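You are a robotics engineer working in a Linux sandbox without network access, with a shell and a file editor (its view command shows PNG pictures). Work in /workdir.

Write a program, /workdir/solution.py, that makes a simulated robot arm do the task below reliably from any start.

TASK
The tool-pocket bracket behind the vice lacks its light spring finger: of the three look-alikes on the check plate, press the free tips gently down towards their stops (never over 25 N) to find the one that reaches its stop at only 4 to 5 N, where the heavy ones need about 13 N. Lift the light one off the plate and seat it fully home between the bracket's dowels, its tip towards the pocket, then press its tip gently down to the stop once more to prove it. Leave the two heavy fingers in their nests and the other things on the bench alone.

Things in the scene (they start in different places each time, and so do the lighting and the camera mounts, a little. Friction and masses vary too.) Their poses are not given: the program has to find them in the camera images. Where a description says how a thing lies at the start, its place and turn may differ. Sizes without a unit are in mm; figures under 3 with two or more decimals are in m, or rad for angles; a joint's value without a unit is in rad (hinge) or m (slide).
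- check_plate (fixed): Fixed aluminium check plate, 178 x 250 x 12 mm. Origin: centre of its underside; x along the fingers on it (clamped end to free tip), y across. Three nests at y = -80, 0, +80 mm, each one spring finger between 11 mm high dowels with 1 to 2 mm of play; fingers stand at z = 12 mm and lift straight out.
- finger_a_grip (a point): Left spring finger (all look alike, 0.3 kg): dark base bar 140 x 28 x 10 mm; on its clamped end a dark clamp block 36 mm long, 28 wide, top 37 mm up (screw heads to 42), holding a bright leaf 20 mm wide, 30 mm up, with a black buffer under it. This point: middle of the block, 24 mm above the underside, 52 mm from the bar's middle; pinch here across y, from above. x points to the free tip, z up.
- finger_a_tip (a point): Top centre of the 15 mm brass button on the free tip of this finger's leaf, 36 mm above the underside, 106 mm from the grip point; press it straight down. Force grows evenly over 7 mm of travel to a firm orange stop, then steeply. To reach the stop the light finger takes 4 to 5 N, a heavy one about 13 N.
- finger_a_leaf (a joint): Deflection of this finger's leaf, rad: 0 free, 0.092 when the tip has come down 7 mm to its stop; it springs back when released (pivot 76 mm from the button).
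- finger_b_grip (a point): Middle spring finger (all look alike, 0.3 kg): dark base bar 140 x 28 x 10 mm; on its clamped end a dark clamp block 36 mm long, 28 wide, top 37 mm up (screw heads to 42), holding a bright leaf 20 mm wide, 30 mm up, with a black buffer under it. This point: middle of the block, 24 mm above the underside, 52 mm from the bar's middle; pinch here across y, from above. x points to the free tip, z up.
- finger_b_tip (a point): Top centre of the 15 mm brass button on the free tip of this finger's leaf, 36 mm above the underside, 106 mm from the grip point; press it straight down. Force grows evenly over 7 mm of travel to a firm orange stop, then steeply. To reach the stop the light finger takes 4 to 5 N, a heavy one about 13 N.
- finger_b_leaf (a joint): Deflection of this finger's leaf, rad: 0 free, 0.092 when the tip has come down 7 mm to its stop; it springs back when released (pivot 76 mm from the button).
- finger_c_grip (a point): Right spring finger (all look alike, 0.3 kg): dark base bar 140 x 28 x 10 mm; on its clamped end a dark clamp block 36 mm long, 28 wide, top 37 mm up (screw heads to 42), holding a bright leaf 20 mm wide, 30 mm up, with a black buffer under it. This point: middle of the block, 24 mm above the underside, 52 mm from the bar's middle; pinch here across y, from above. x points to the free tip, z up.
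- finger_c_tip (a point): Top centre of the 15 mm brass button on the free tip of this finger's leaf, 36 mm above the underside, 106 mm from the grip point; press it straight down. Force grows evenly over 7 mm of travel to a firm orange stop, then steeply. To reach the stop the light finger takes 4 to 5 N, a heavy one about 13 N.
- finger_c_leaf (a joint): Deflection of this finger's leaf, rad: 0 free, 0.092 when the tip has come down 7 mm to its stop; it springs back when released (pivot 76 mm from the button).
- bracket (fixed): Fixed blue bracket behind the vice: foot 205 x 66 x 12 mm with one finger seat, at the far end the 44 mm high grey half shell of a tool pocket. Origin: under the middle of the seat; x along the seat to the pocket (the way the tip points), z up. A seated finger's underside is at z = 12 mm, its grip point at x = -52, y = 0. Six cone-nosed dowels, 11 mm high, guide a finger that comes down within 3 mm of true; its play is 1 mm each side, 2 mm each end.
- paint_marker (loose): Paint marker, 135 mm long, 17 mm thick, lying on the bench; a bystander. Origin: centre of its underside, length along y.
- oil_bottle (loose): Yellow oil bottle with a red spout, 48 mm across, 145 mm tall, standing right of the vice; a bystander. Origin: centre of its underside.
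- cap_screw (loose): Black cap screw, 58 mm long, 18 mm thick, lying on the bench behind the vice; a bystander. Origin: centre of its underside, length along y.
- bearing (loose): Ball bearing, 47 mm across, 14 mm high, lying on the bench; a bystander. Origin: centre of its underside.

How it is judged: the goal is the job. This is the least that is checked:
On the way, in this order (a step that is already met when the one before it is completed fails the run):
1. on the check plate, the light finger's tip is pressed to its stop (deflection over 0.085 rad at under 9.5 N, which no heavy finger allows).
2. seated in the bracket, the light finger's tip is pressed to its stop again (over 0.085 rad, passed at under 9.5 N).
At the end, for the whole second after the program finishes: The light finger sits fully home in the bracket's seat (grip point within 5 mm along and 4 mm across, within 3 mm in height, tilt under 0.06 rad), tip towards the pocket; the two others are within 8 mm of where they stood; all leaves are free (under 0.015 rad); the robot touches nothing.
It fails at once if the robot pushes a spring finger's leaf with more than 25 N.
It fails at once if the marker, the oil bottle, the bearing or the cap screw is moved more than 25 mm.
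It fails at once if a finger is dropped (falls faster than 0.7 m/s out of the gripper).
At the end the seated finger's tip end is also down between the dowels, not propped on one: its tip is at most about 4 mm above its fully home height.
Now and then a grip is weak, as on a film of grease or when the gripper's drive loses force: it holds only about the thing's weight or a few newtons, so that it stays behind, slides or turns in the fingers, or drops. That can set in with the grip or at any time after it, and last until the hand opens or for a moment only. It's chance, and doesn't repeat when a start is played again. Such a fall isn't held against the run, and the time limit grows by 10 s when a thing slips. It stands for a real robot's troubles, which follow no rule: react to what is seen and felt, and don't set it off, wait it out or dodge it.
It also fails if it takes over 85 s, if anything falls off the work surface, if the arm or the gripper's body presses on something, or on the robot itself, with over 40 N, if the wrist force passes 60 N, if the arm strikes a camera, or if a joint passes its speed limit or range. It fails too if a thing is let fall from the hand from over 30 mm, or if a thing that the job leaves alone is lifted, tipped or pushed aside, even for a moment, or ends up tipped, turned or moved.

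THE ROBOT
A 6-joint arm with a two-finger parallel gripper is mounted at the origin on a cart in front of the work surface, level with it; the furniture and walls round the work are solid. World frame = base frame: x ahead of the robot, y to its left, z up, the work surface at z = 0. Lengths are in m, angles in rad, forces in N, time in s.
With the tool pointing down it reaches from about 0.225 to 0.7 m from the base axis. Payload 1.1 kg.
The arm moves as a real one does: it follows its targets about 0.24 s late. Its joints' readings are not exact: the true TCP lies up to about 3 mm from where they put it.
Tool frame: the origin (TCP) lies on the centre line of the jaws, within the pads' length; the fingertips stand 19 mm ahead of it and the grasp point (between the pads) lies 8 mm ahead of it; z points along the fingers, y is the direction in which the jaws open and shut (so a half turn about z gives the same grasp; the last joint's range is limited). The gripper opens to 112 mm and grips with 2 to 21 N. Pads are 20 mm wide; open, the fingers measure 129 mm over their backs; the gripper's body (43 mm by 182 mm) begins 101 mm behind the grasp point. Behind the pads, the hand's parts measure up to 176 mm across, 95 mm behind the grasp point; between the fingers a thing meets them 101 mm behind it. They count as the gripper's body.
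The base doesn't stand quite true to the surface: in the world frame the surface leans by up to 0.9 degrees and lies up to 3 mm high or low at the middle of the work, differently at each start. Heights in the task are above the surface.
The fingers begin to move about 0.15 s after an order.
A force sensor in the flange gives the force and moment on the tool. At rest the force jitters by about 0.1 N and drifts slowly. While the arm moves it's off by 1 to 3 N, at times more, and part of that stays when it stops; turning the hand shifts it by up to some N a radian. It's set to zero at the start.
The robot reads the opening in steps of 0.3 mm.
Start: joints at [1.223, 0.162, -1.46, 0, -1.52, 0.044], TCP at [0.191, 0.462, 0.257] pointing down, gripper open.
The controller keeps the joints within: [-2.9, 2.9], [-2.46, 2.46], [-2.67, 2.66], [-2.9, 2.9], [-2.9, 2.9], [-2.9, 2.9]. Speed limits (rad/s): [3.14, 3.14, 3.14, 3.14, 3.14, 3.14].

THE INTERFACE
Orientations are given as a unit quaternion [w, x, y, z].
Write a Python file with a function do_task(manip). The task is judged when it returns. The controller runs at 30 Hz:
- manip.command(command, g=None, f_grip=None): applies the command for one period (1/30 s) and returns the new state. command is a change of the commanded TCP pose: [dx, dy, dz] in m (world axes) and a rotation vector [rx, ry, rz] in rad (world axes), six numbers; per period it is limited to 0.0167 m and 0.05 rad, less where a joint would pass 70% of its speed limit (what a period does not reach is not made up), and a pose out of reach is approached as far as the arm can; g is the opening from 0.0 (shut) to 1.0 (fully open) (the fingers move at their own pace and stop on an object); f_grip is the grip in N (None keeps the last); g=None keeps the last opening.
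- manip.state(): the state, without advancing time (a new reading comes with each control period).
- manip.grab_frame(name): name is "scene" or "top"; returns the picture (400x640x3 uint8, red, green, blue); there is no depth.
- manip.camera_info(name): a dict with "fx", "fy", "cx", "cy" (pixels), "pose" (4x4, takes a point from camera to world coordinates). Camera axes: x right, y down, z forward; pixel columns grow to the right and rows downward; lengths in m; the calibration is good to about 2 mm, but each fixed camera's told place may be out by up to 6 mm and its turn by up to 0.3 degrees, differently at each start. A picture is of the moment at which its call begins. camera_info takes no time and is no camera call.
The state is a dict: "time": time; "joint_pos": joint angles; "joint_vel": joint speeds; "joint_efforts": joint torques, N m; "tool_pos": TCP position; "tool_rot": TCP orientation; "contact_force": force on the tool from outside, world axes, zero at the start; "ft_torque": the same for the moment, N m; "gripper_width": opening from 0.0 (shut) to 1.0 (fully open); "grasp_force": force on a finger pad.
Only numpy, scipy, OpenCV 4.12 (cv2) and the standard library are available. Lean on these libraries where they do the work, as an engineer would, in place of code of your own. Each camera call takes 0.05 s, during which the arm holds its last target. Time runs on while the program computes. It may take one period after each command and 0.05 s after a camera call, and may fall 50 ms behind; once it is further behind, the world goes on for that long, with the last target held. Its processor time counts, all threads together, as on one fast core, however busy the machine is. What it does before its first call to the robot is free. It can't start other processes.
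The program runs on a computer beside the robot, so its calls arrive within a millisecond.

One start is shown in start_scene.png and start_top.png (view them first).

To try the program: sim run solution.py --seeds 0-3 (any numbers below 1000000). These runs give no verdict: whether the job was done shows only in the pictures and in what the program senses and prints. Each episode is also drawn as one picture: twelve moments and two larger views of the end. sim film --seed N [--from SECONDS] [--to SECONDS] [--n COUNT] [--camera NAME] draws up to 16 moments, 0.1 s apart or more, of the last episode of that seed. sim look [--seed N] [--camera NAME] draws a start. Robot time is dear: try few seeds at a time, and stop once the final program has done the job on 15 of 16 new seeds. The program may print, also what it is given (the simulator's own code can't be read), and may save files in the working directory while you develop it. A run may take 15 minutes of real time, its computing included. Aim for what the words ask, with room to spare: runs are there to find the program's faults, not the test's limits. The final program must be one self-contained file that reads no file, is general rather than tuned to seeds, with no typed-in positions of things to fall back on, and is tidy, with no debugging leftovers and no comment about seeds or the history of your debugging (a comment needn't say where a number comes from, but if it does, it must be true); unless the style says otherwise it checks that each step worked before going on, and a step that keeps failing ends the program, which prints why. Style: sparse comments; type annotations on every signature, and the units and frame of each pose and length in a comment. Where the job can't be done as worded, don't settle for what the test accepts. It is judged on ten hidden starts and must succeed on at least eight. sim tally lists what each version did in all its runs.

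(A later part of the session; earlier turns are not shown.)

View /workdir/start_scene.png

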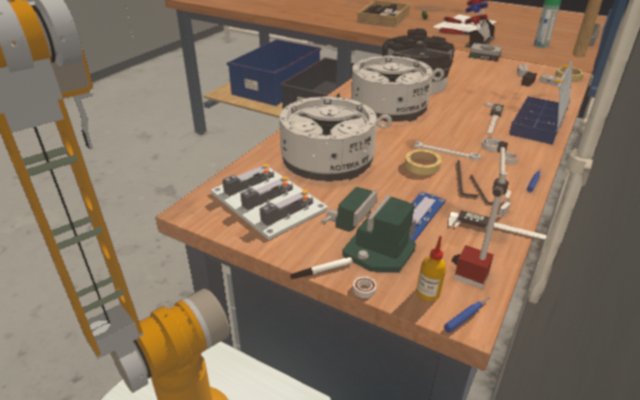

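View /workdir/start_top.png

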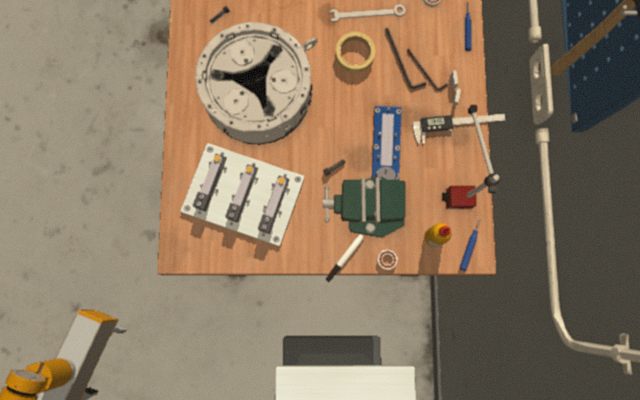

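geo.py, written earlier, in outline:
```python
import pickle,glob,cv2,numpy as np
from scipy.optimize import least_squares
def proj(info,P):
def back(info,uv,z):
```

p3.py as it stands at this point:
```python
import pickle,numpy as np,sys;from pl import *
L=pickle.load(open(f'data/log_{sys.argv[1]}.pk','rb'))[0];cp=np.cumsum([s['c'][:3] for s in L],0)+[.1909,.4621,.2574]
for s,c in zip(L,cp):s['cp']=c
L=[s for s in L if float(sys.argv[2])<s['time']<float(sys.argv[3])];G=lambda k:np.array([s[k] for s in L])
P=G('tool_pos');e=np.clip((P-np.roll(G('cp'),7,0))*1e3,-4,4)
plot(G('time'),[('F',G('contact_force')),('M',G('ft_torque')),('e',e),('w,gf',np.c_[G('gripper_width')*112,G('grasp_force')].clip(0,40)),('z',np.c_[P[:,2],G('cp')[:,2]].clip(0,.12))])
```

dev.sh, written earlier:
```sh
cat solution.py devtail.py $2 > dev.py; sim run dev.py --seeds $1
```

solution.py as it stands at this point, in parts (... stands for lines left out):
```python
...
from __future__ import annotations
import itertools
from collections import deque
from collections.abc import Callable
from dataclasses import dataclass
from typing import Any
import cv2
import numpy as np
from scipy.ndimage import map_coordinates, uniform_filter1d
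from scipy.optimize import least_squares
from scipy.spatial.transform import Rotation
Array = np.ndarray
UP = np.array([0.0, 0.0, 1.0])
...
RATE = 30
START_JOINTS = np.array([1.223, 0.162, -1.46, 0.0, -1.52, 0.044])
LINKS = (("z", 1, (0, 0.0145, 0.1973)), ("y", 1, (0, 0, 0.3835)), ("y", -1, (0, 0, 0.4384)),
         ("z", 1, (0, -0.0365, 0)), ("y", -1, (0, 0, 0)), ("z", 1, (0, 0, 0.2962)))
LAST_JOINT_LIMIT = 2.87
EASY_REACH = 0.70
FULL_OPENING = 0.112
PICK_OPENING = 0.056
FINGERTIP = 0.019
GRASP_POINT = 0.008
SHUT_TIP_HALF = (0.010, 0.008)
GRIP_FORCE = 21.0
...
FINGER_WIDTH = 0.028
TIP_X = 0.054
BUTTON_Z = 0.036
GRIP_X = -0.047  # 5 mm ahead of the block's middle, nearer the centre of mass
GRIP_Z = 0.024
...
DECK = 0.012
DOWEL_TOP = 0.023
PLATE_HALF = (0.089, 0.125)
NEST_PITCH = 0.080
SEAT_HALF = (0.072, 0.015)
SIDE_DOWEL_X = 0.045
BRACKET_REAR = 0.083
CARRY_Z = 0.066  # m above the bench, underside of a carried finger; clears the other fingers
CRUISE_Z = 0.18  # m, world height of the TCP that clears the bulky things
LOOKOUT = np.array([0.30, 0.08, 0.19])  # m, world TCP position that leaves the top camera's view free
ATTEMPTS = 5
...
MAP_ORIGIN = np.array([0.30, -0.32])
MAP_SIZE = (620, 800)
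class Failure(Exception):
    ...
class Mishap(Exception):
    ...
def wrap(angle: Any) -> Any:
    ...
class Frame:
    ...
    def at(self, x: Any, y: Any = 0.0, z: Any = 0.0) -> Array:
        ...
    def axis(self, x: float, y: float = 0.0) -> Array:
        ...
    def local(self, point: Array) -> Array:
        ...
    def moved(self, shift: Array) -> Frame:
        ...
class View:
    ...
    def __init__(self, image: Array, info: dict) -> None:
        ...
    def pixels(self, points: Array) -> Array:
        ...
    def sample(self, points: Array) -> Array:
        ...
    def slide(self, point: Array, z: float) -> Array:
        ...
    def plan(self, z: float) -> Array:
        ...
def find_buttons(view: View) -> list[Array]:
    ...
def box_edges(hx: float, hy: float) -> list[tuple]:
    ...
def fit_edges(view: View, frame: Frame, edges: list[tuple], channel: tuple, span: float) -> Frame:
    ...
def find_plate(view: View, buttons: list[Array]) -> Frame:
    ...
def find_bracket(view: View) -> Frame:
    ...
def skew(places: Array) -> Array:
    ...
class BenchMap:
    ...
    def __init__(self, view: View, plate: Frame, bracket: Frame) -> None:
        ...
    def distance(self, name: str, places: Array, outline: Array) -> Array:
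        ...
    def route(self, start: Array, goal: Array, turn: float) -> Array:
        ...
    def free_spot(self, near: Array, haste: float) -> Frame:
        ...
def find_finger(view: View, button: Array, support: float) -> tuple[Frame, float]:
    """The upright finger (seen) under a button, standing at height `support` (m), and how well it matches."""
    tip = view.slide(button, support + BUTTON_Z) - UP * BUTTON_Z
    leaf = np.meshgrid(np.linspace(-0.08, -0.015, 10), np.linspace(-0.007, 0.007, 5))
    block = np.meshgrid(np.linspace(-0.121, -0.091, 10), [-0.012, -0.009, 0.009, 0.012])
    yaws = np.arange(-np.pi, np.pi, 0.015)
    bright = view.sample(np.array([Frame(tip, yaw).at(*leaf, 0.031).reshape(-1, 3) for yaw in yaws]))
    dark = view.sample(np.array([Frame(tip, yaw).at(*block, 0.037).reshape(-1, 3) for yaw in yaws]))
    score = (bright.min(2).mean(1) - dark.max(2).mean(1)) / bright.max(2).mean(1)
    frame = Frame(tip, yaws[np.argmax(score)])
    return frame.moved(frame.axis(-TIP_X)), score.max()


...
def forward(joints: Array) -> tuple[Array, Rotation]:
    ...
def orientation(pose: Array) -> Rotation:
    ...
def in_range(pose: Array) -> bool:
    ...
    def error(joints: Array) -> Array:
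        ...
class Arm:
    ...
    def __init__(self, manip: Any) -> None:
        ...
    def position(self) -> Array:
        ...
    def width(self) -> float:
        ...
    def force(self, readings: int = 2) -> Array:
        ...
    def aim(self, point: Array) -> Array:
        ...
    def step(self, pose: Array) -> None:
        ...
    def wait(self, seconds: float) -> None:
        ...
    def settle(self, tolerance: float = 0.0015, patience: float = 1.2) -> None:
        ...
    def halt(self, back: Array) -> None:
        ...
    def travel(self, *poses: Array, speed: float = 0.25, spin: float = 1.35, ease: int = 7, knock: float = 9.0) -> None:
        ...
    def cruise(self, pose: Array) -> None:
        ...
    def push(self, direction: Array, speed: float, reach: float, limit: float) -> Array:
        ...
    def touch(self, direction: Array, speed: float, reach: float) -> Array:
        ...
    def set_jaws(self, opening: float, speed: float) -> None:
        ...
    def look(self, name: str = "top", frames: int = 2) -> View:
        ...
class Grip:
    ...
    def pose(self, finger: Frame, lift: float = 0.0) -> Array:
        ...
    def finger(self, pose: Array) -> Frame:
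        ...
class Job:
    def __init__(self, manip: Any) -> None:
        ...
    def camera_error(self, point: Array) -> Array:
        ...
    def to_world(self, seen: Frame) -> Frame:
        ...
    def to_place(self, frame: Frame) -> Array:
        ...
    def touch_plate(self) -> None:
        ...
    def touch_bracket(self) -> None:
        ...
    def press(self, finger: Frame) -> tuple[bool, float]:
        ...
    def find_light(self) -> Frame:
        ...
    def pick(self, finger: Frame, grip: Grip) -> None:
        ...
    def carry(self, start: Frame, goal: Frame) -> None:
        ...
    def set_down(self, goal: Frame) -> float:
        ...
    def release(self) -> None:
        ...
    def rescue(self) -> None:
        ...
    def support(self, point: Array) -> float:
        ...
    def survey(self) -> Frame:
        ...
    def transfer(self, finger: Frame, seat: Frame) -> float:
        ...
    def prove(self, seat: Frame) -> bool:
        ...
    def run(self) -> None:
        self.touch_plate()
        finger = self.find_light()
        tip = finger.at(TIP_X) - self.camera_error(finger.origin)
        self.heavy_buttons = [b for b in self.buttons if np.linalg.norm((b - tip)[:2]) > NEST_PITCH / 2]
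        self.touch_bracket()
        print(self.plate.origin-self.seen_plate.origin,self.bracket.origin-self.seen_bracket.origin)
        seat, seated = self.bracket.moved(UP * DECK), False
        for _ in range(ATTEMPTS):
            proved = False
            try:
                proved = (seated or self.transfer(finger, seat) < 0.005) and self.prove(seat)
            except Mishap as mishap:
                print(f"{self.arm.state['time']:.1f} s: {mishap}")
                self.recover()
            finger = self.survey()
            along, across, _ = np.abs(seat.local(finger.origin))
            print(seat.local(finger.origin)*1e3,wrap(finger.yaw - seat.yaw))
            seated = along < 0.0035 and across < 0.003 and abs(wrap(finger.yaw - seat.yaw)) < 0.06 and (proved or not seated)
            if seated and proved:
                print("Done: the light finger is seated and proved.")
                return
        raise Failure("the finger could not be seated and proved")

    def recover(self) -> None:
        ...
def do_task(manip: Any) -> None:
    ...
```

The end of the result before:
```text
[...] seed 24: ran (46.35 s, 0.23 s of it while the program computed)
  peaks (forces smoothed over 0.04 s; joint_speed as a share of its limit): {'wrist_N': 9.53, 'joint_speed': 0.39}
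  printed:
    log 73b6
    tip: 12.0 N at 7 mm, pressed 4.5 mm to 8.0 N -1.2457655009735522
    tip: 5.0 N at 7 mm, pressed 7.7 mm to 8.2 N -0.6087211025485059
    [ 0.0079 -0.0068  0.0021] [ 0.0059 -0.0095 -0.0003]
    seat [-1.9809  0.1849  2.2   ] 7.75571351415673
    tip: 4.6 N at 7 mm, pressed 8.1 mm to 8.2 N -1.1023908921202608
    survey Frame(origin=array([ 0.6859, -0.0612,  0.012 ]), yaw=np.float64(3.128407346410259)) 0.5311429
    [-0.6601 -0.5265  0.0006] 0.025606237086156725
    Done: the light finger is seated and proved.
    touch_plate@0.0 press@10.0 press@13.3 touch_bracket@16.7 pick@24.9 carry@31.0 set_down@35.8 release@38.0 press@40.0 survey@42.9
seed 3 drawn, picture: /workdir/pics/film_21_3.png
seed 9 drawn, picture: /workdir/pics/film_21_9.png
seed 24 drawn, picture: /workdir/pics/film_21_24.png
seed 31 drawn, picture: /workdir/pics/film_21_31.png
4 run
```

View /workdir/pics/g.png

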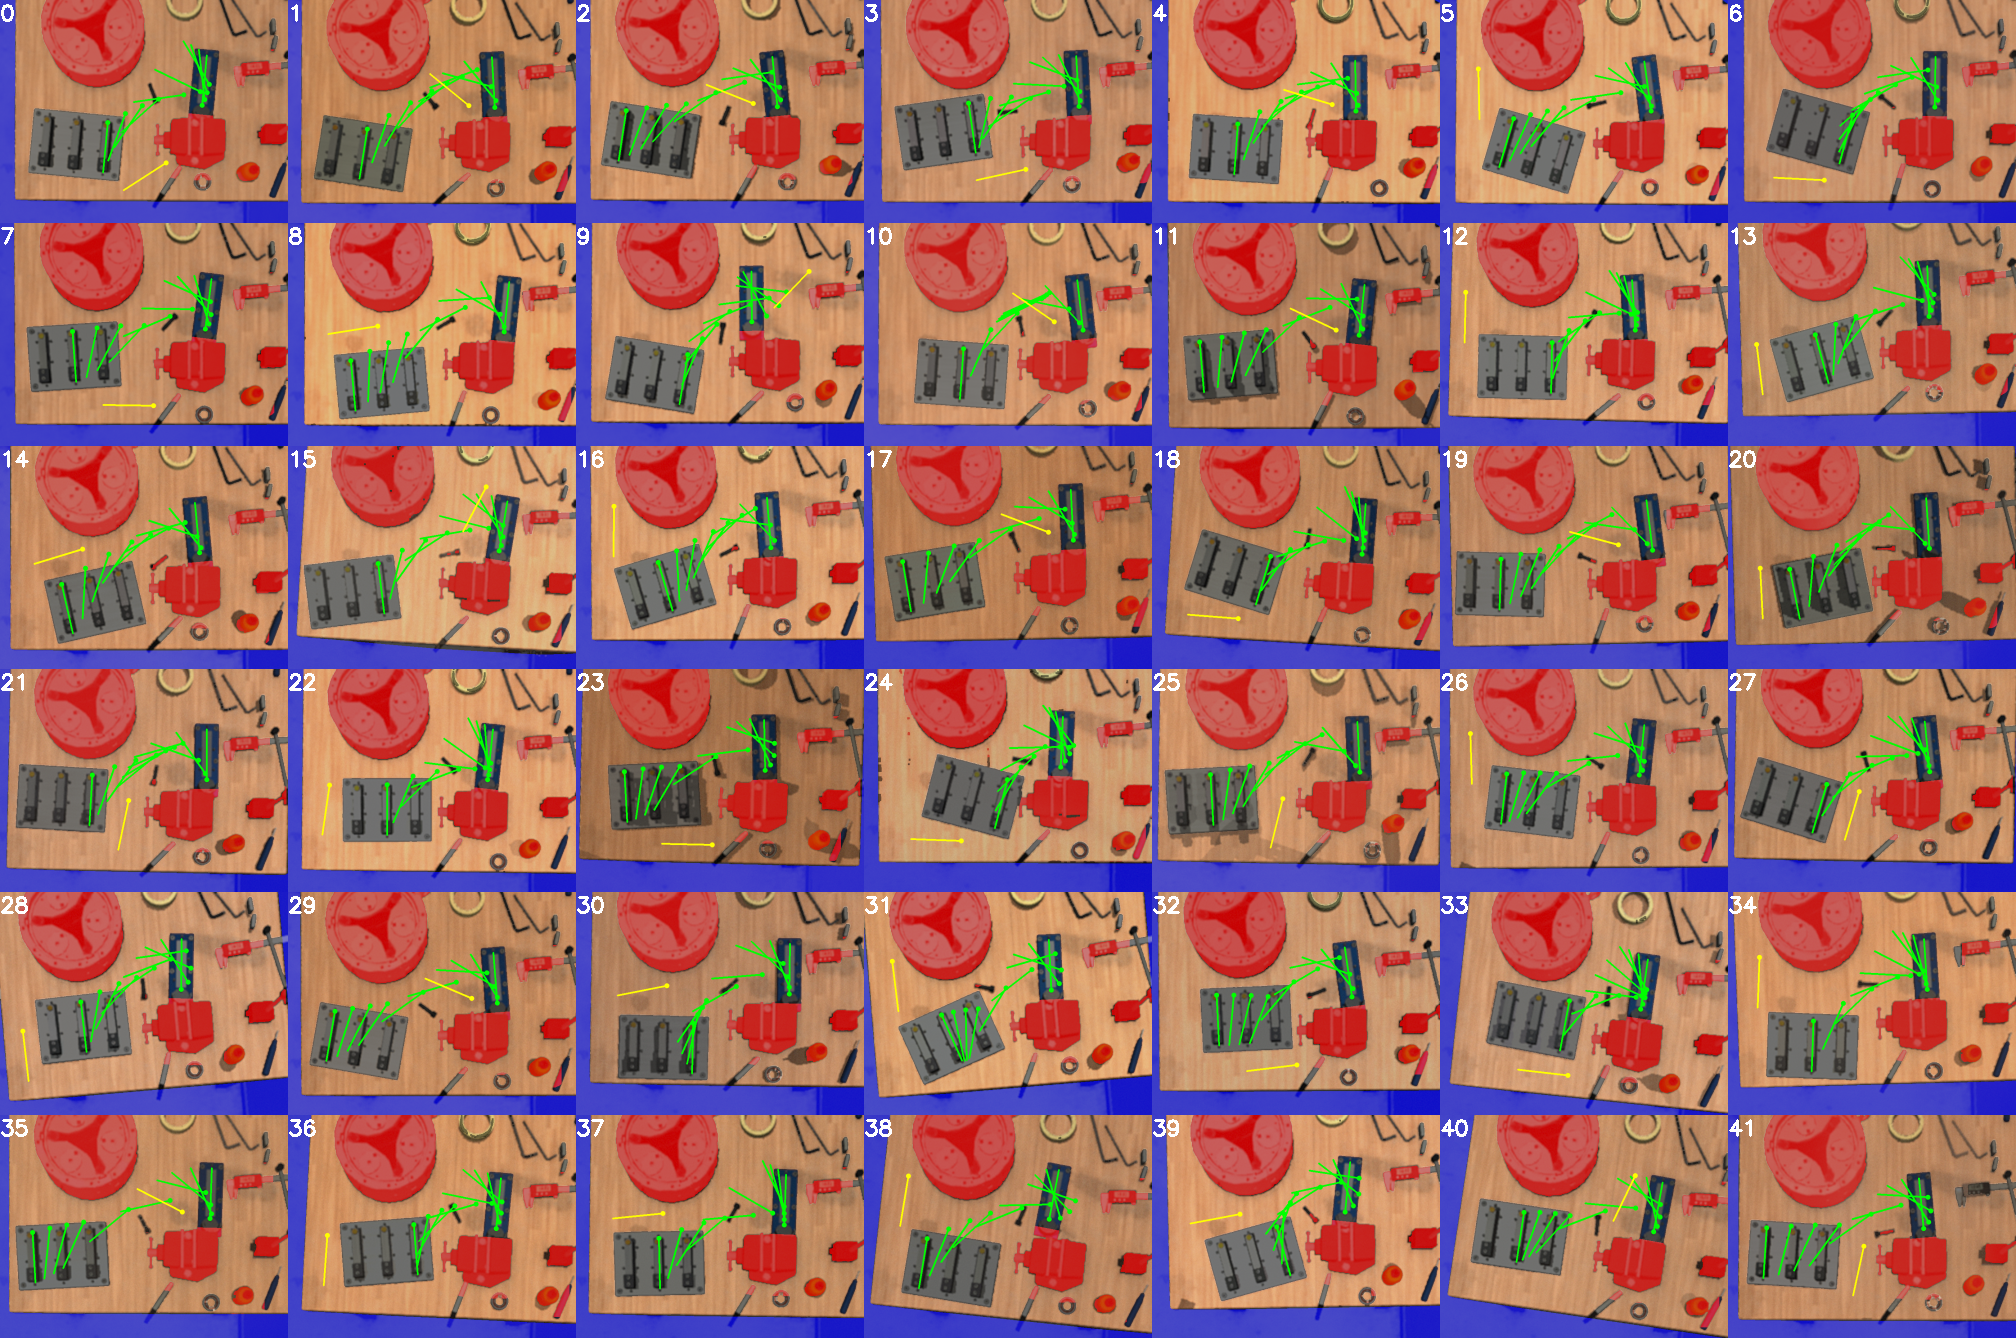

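```bash
cd /workdir; python3 - <<'E'
s=open('solution.py').read()
i=s.index('    leaf = np.meshgrid');j=s.index('    score = (bright')
s=s[:i]+'''    leaf = np.meshgrid(np.linspace(-0.08, -0.015, 8), np.linspace(-0.009, 0.009, 5), [0.031])
    block = np.meshgrid(np.linspace(-0.120, -0.094, 6), [-0.013, -0.01, 0.01, 0.013], [0.002, 0.037])
    yaws = np.arange(-np.pi, np.pi, 0.01)
    bright, dark = (view.sample(np.array([Frame(tip, yaw).at(*part).reshape(-1, 3) for yaw in yaws]))
                    for part in (leaf, block))
'''+s[j:]
s=s.replace("self.transfer(finger, seat) < 0.005","self.transfer(finger, seat) < 0.006")
open('solution.py','w').write(s)
E
cat > tv3.py <<'E'
from solution import *
from geo import D
import pickle,glob,time
for d in D:
    v=View(np.mean(d['top'],0),d['top_info']);B=find_buttons(v);p=find_plate(v,B);t=time.time()
    print([(round(f.yaw-p.yaw,3),round(float(s),2)) for f,s in (find_finger(v,b,DECK) for b in B)],round(time.time()-t,2))
for f in glob.glob('data/log_*'):
    L,F,I,_=pickle.load(open(f,'rb'));F=[x for x in F if x[1]=='top'];k=find_bracket(View(F[0][2],I));v=View(F[-1][2],I)
    print(f,[(round(wrap(f.yaw-k.yaw),3),round(float(s),2)) for f,s in (find_finger(v,b,DECK) for b in find_buttons(v)) if np.linalg.norm(f.origin-k.origin)<.03])
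E
python3 tv3.py | sed 's/np.float64//g'
cat > weak.py <<'E'

_W=_pk.load(open('weak.pk','rb'))
_cmd=_M.command
def _weak(s,c,g=None,f_grip=None):
    T=[float(x.split('@')[1]) for x in _T if x.startswith('carry')]
    t=s.m.state()['time']
    if not hasattr(s,'on'):s.on=None
    act=False
    if T and t>T[0]+_W['t'] and s.on is not False:
        if t>T[0]+_W['t']+_W['d'] or g>0.1: s.on=False
        else: act=True;f_grip=2.
    r=_cmd(s,c,g,f_grip)
    if _W['hide'] and T and T[0]+_W['t']<t<T[0]+_W['t']+_W['d']+.5:r=dict(r,grasp_force=21.)
    return r
_M.command=_weak
E
cat > wk.sh <<'E'
python3 -c "import pickle;pickle.dump(dict(t=$2,d=$3,hide=$4),open('weak.pk','wb'))"; bash dev.sh $1 weak.py
E
bash wk.sh 2 3.0 20 0; python3 p3.py 895e 27 42; cp pics/p.png pics/p1.png; bash wk.sh 24 2.0 0.4 1;python3 p3.py 73b6 30 42
```

View /workdir/pics/p1.png

View /workdir/pics/p.png

```text
[((0.012), 0.49), ((0.012), 0.49), ((0.012), 0.49)] 0.21
[((-0.008), 0.34), ((-0.008), 0.33), ((-0.018), 0.32)] 0.14
[((0.013), 0.43), ((0.013), 0.43), ((0.023), 0.43)] 0.16
[((-0.005), 0.43), ((0.005), 0.49), ((0.005), 0.49)] 0.11
[((-0.002), 0.47), ((-0.002), 0.45), ((-0.012), 0.44)] 0.11
[((0.001), 0.48), ((0.001), 0.49), ((-0.009), 0.49)] 0.12
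[((0.007), 0.43), ((-0.003), 0.43), ((-0.013), 0.44)] 0.21
[((0.003), 0.41), ((-0.007), 0.43), ((-0.007), 0.43)] 0.15
[((0.009), 0.49), ((0.009), 0.53), ((-0.001), 0.54)] 0.18
[((0.002), 0.53), ((0.002), 0.53), ((0.002), 0.51)] 0.18
[((-0.021), 0.32), ((-0.011), 0.31), ((-0.011), 0.31)] 0.19
[((0.006), 0.49), ((0.006), 0.52), ((0.006), 0.5)] 0.2
data/log_0767.pk [((0.023), 0.52)]
data/log_fefd.pk [((0.001), 0.47)]
data/log_895e.pk [((-0.014), 0.43)]
data/log_73b6.pk [((0.007), 0.5)]
data/log_5d01.pk [((0.008), 0.49)]
seed 2: ran (59.2 s, 0.38 s of it while the program computed)
  peaks (forces smoothed over 0.04 s; joint_speed as a share of its limit): {'wrist_N': 8.6, 'joint_speed': 0.36}
  printed:
    log 895e
    tip: 4.4 N at 7 mm, pressed 8.7 mm to 8.1 N -2.030897512188829
    [-0.0039 -0.0001  0.0013] [-0.0048 -0.0016 -0.0025]
    30.3 s: the grip lost its force
    seat [-0.7683  1.1595  8.845 ] 6.128391726343434
    survey Frame(origin=array([0.6563, 0.0481, 0.    ]), yaw=np.float64(-2.011592653589817)) 0.37258655
    [  23.7404 -124.0788  -10.7261] 1.0249800557590163
    seat [-0.9025  0.2309 12.5886] 6.431775917720533
    survey Frame(origin=array([ 0.6931, -0.0744,  0.012 ]), yaw=np.float64(-3.0415926535897952)) 0.44646543
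    [0.3392 2.0604 0.    ] -0.005019944240961305
    tip: 5.2 N at 7 mm, pressed 7.3 mm to 8.0 N -1.9712366202282405
    survey Frame(origin=array([ 0.6936, -0.0744,  0.012 ]), yaw=np.float64(-3.0415926535897952)) 0.44522396
    [-0.2001  2.1531  0.    ] -0.005019944240961305
    Done: the light finger is seated and proved.
    touch_plate@0.0 press@9.0 touch_bracket@12.5 pick@21.2 carry@27.3 rescue@30.3 set_down@32.7 release@34.6 survey@35.6 pick@37.6 carry@42.7 set_down@46.3 release@47.6 survey@48.8 press@53.1 survey@55.8
seed 2 drawn, picture: /workdir/pics/film_22_2.png
1 run
seed 24: ran (37.04 s, 0.16 s of it while the program computed)
  peaks (forces smoothed over 0.04 s; joint_speed as a share of its limit): {'wrist_N': 10.39, 'joint_speed': 0.4}
  printed:
    log 73b6
    tip: 12.2 N at 7 mm, pressed 4.4 mm to 7.7 N -1.240757706403827
    tip: 4.8 N at 7 mm, pressed 7.8 mm to 8.2 N -0.7552884644963757
    [ 0.0079 -0.0068  0.0021] [ 0.0059 -0.0095 -0.0003]
    34.1 s: the hand met something in its way
    the hand met something in its way
    the hand met something in its way
    Stopped: the finger cannot be put down
    touch_plate@0.0 press@10.0 press@13.3 touch_bracket@16.6 pick@24.8 carry@31.0 rescue@34.1 rescue@34.9
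seed 24 drawn, picture: /workdir/pics/film_23_24.png
1 run
```

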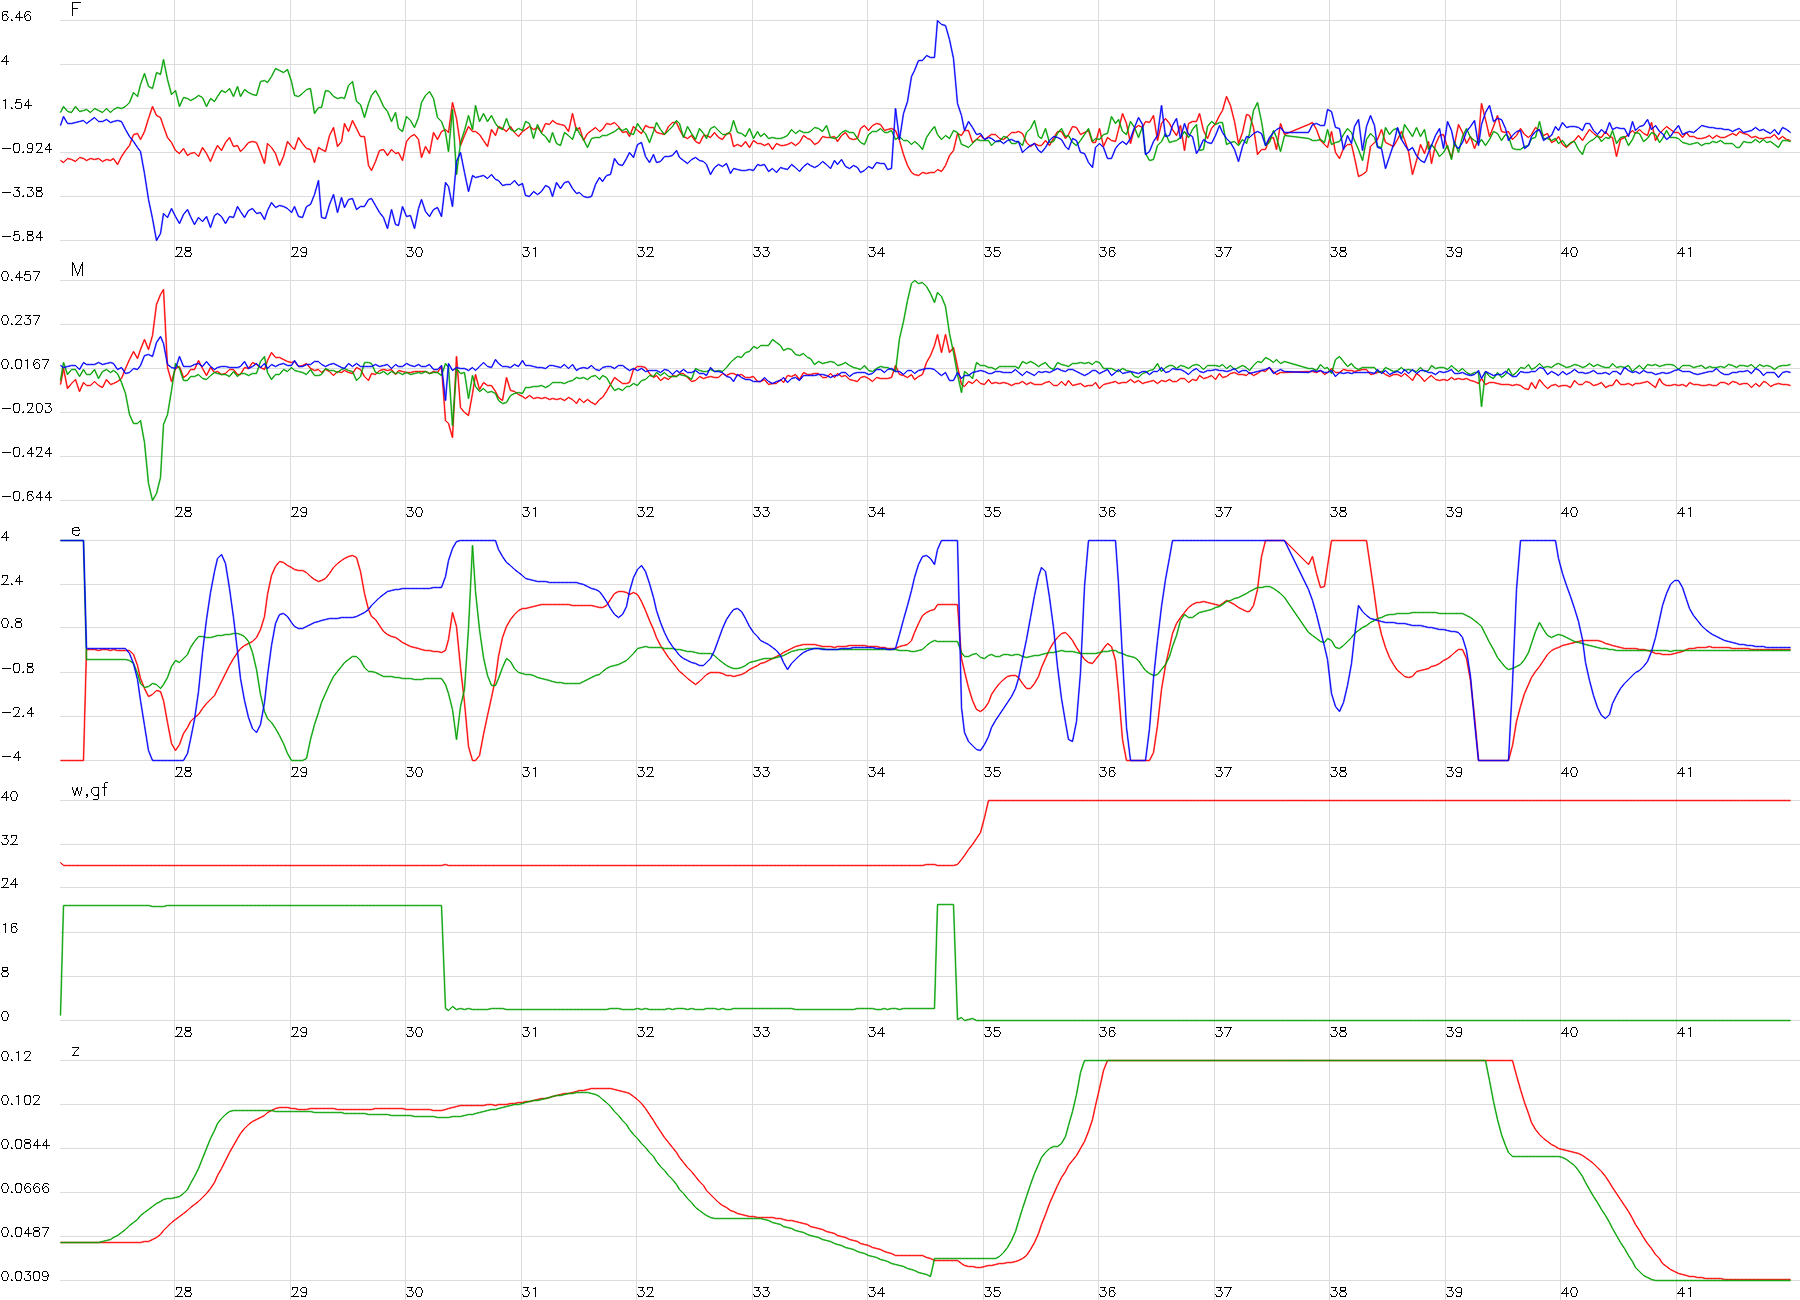

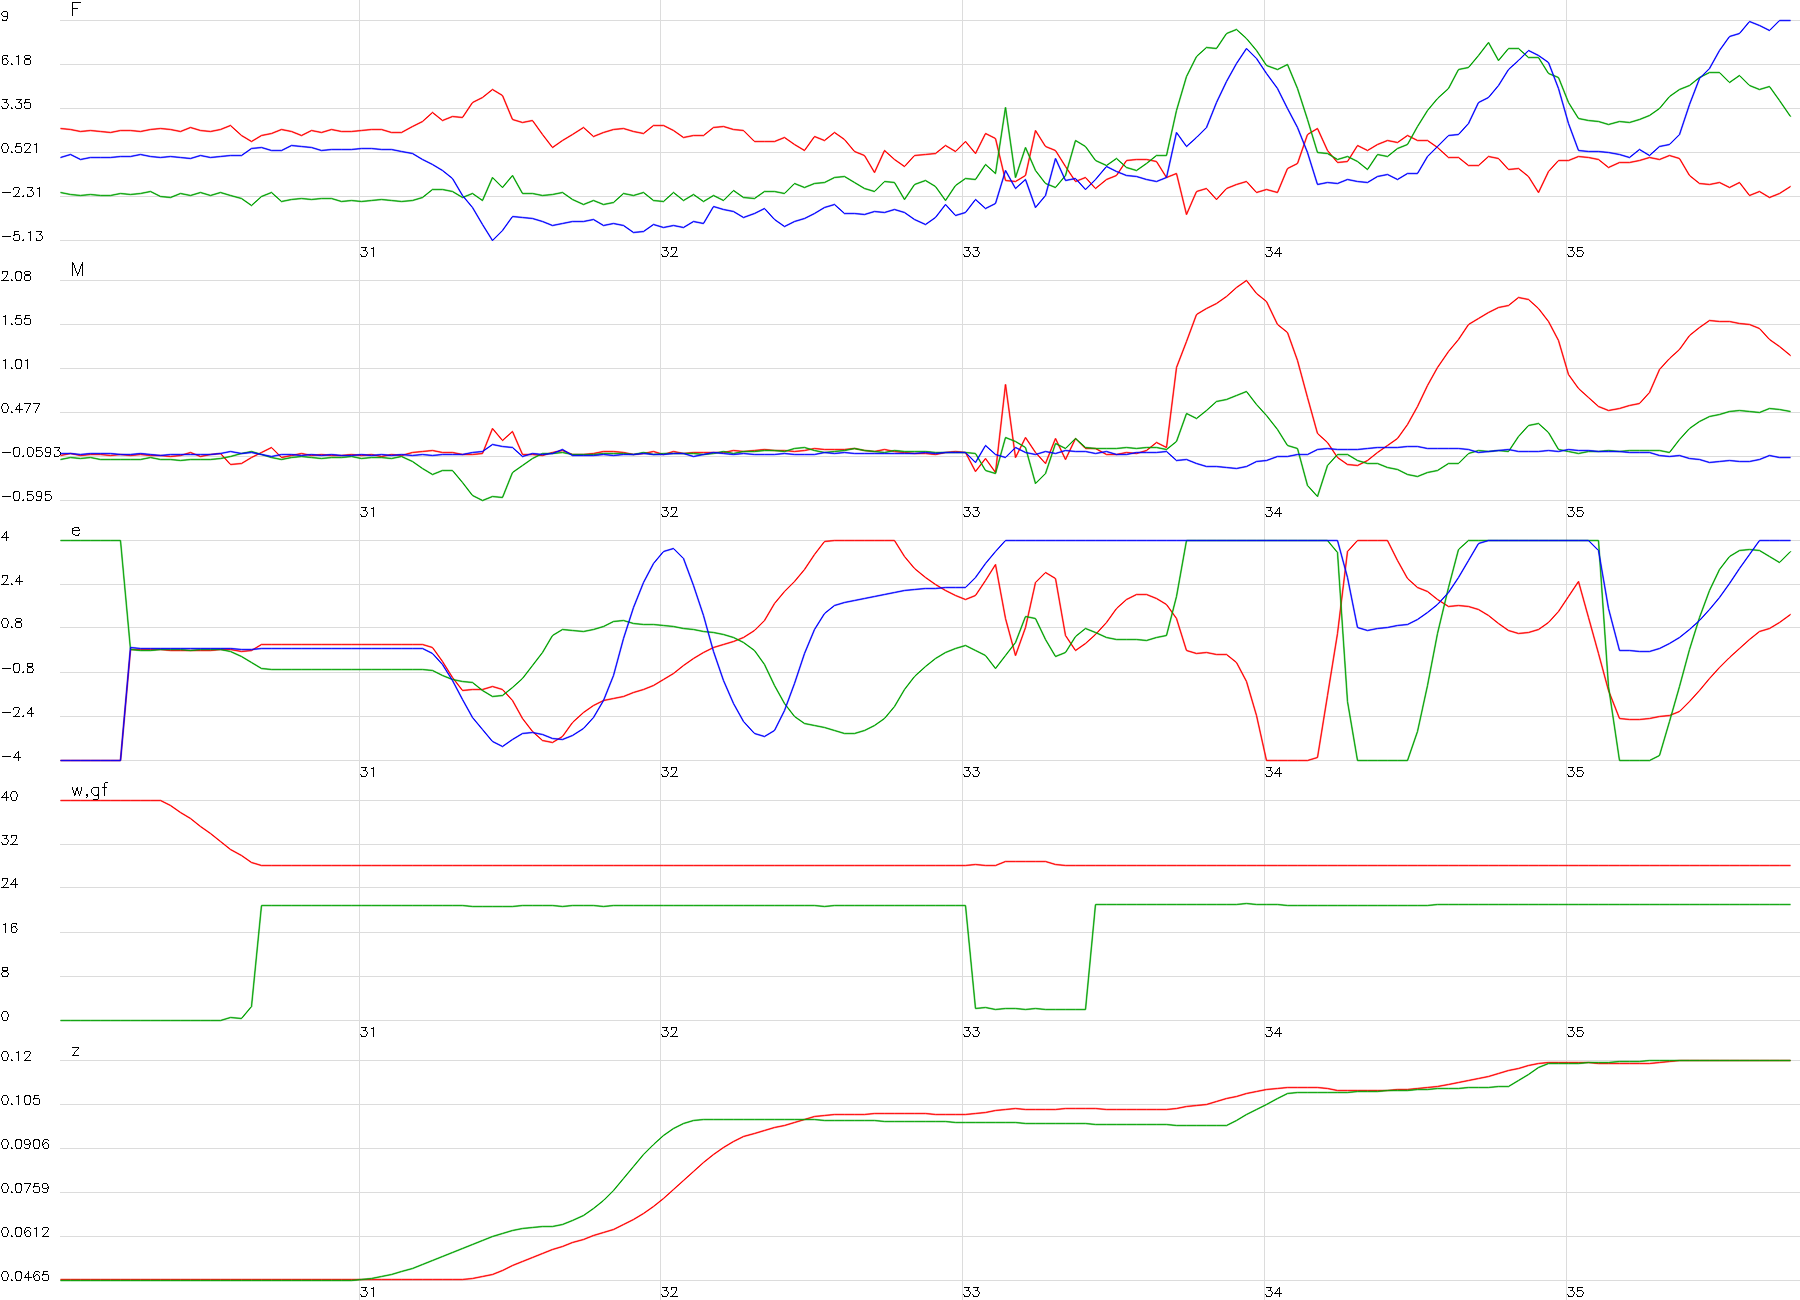

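```bash
cd /workdir; sim film --seed 2 --from 30 --to 49 --n 16; sim film --seed 24 --from 32.8 --to 36 --n 12; python3 -c "
import cv2,pickle,numpy as np
a=cv2.imread('pics/film_22_2.png')[675:];b=cv2.imread('pics/film_23_24.png')[675:]
L,F,I,_=pickle.load(open('data/log_895e.pk','rb'))
z=lambda im:cv2.resize(im,(900,700),interpolation=cv2.INTER_CUBIC)
cv2.imwrite('pics/g.png',np.vstack([np.hstack([z(a[90:230,270:450]),z(a[160:265,910:1045])]),np.hstack([z(F[3][2][90:230,280:460,::-1]),z(b[100:310,810:1080])])]))"; python3 p3.py 895e 41 56
```

View /workdir/pics/g.png

View /workdir/pics/p.png

```text
picture: /workdir/pics/part_1_2.png
picture: /workdir/pics/part_2_24.png
```

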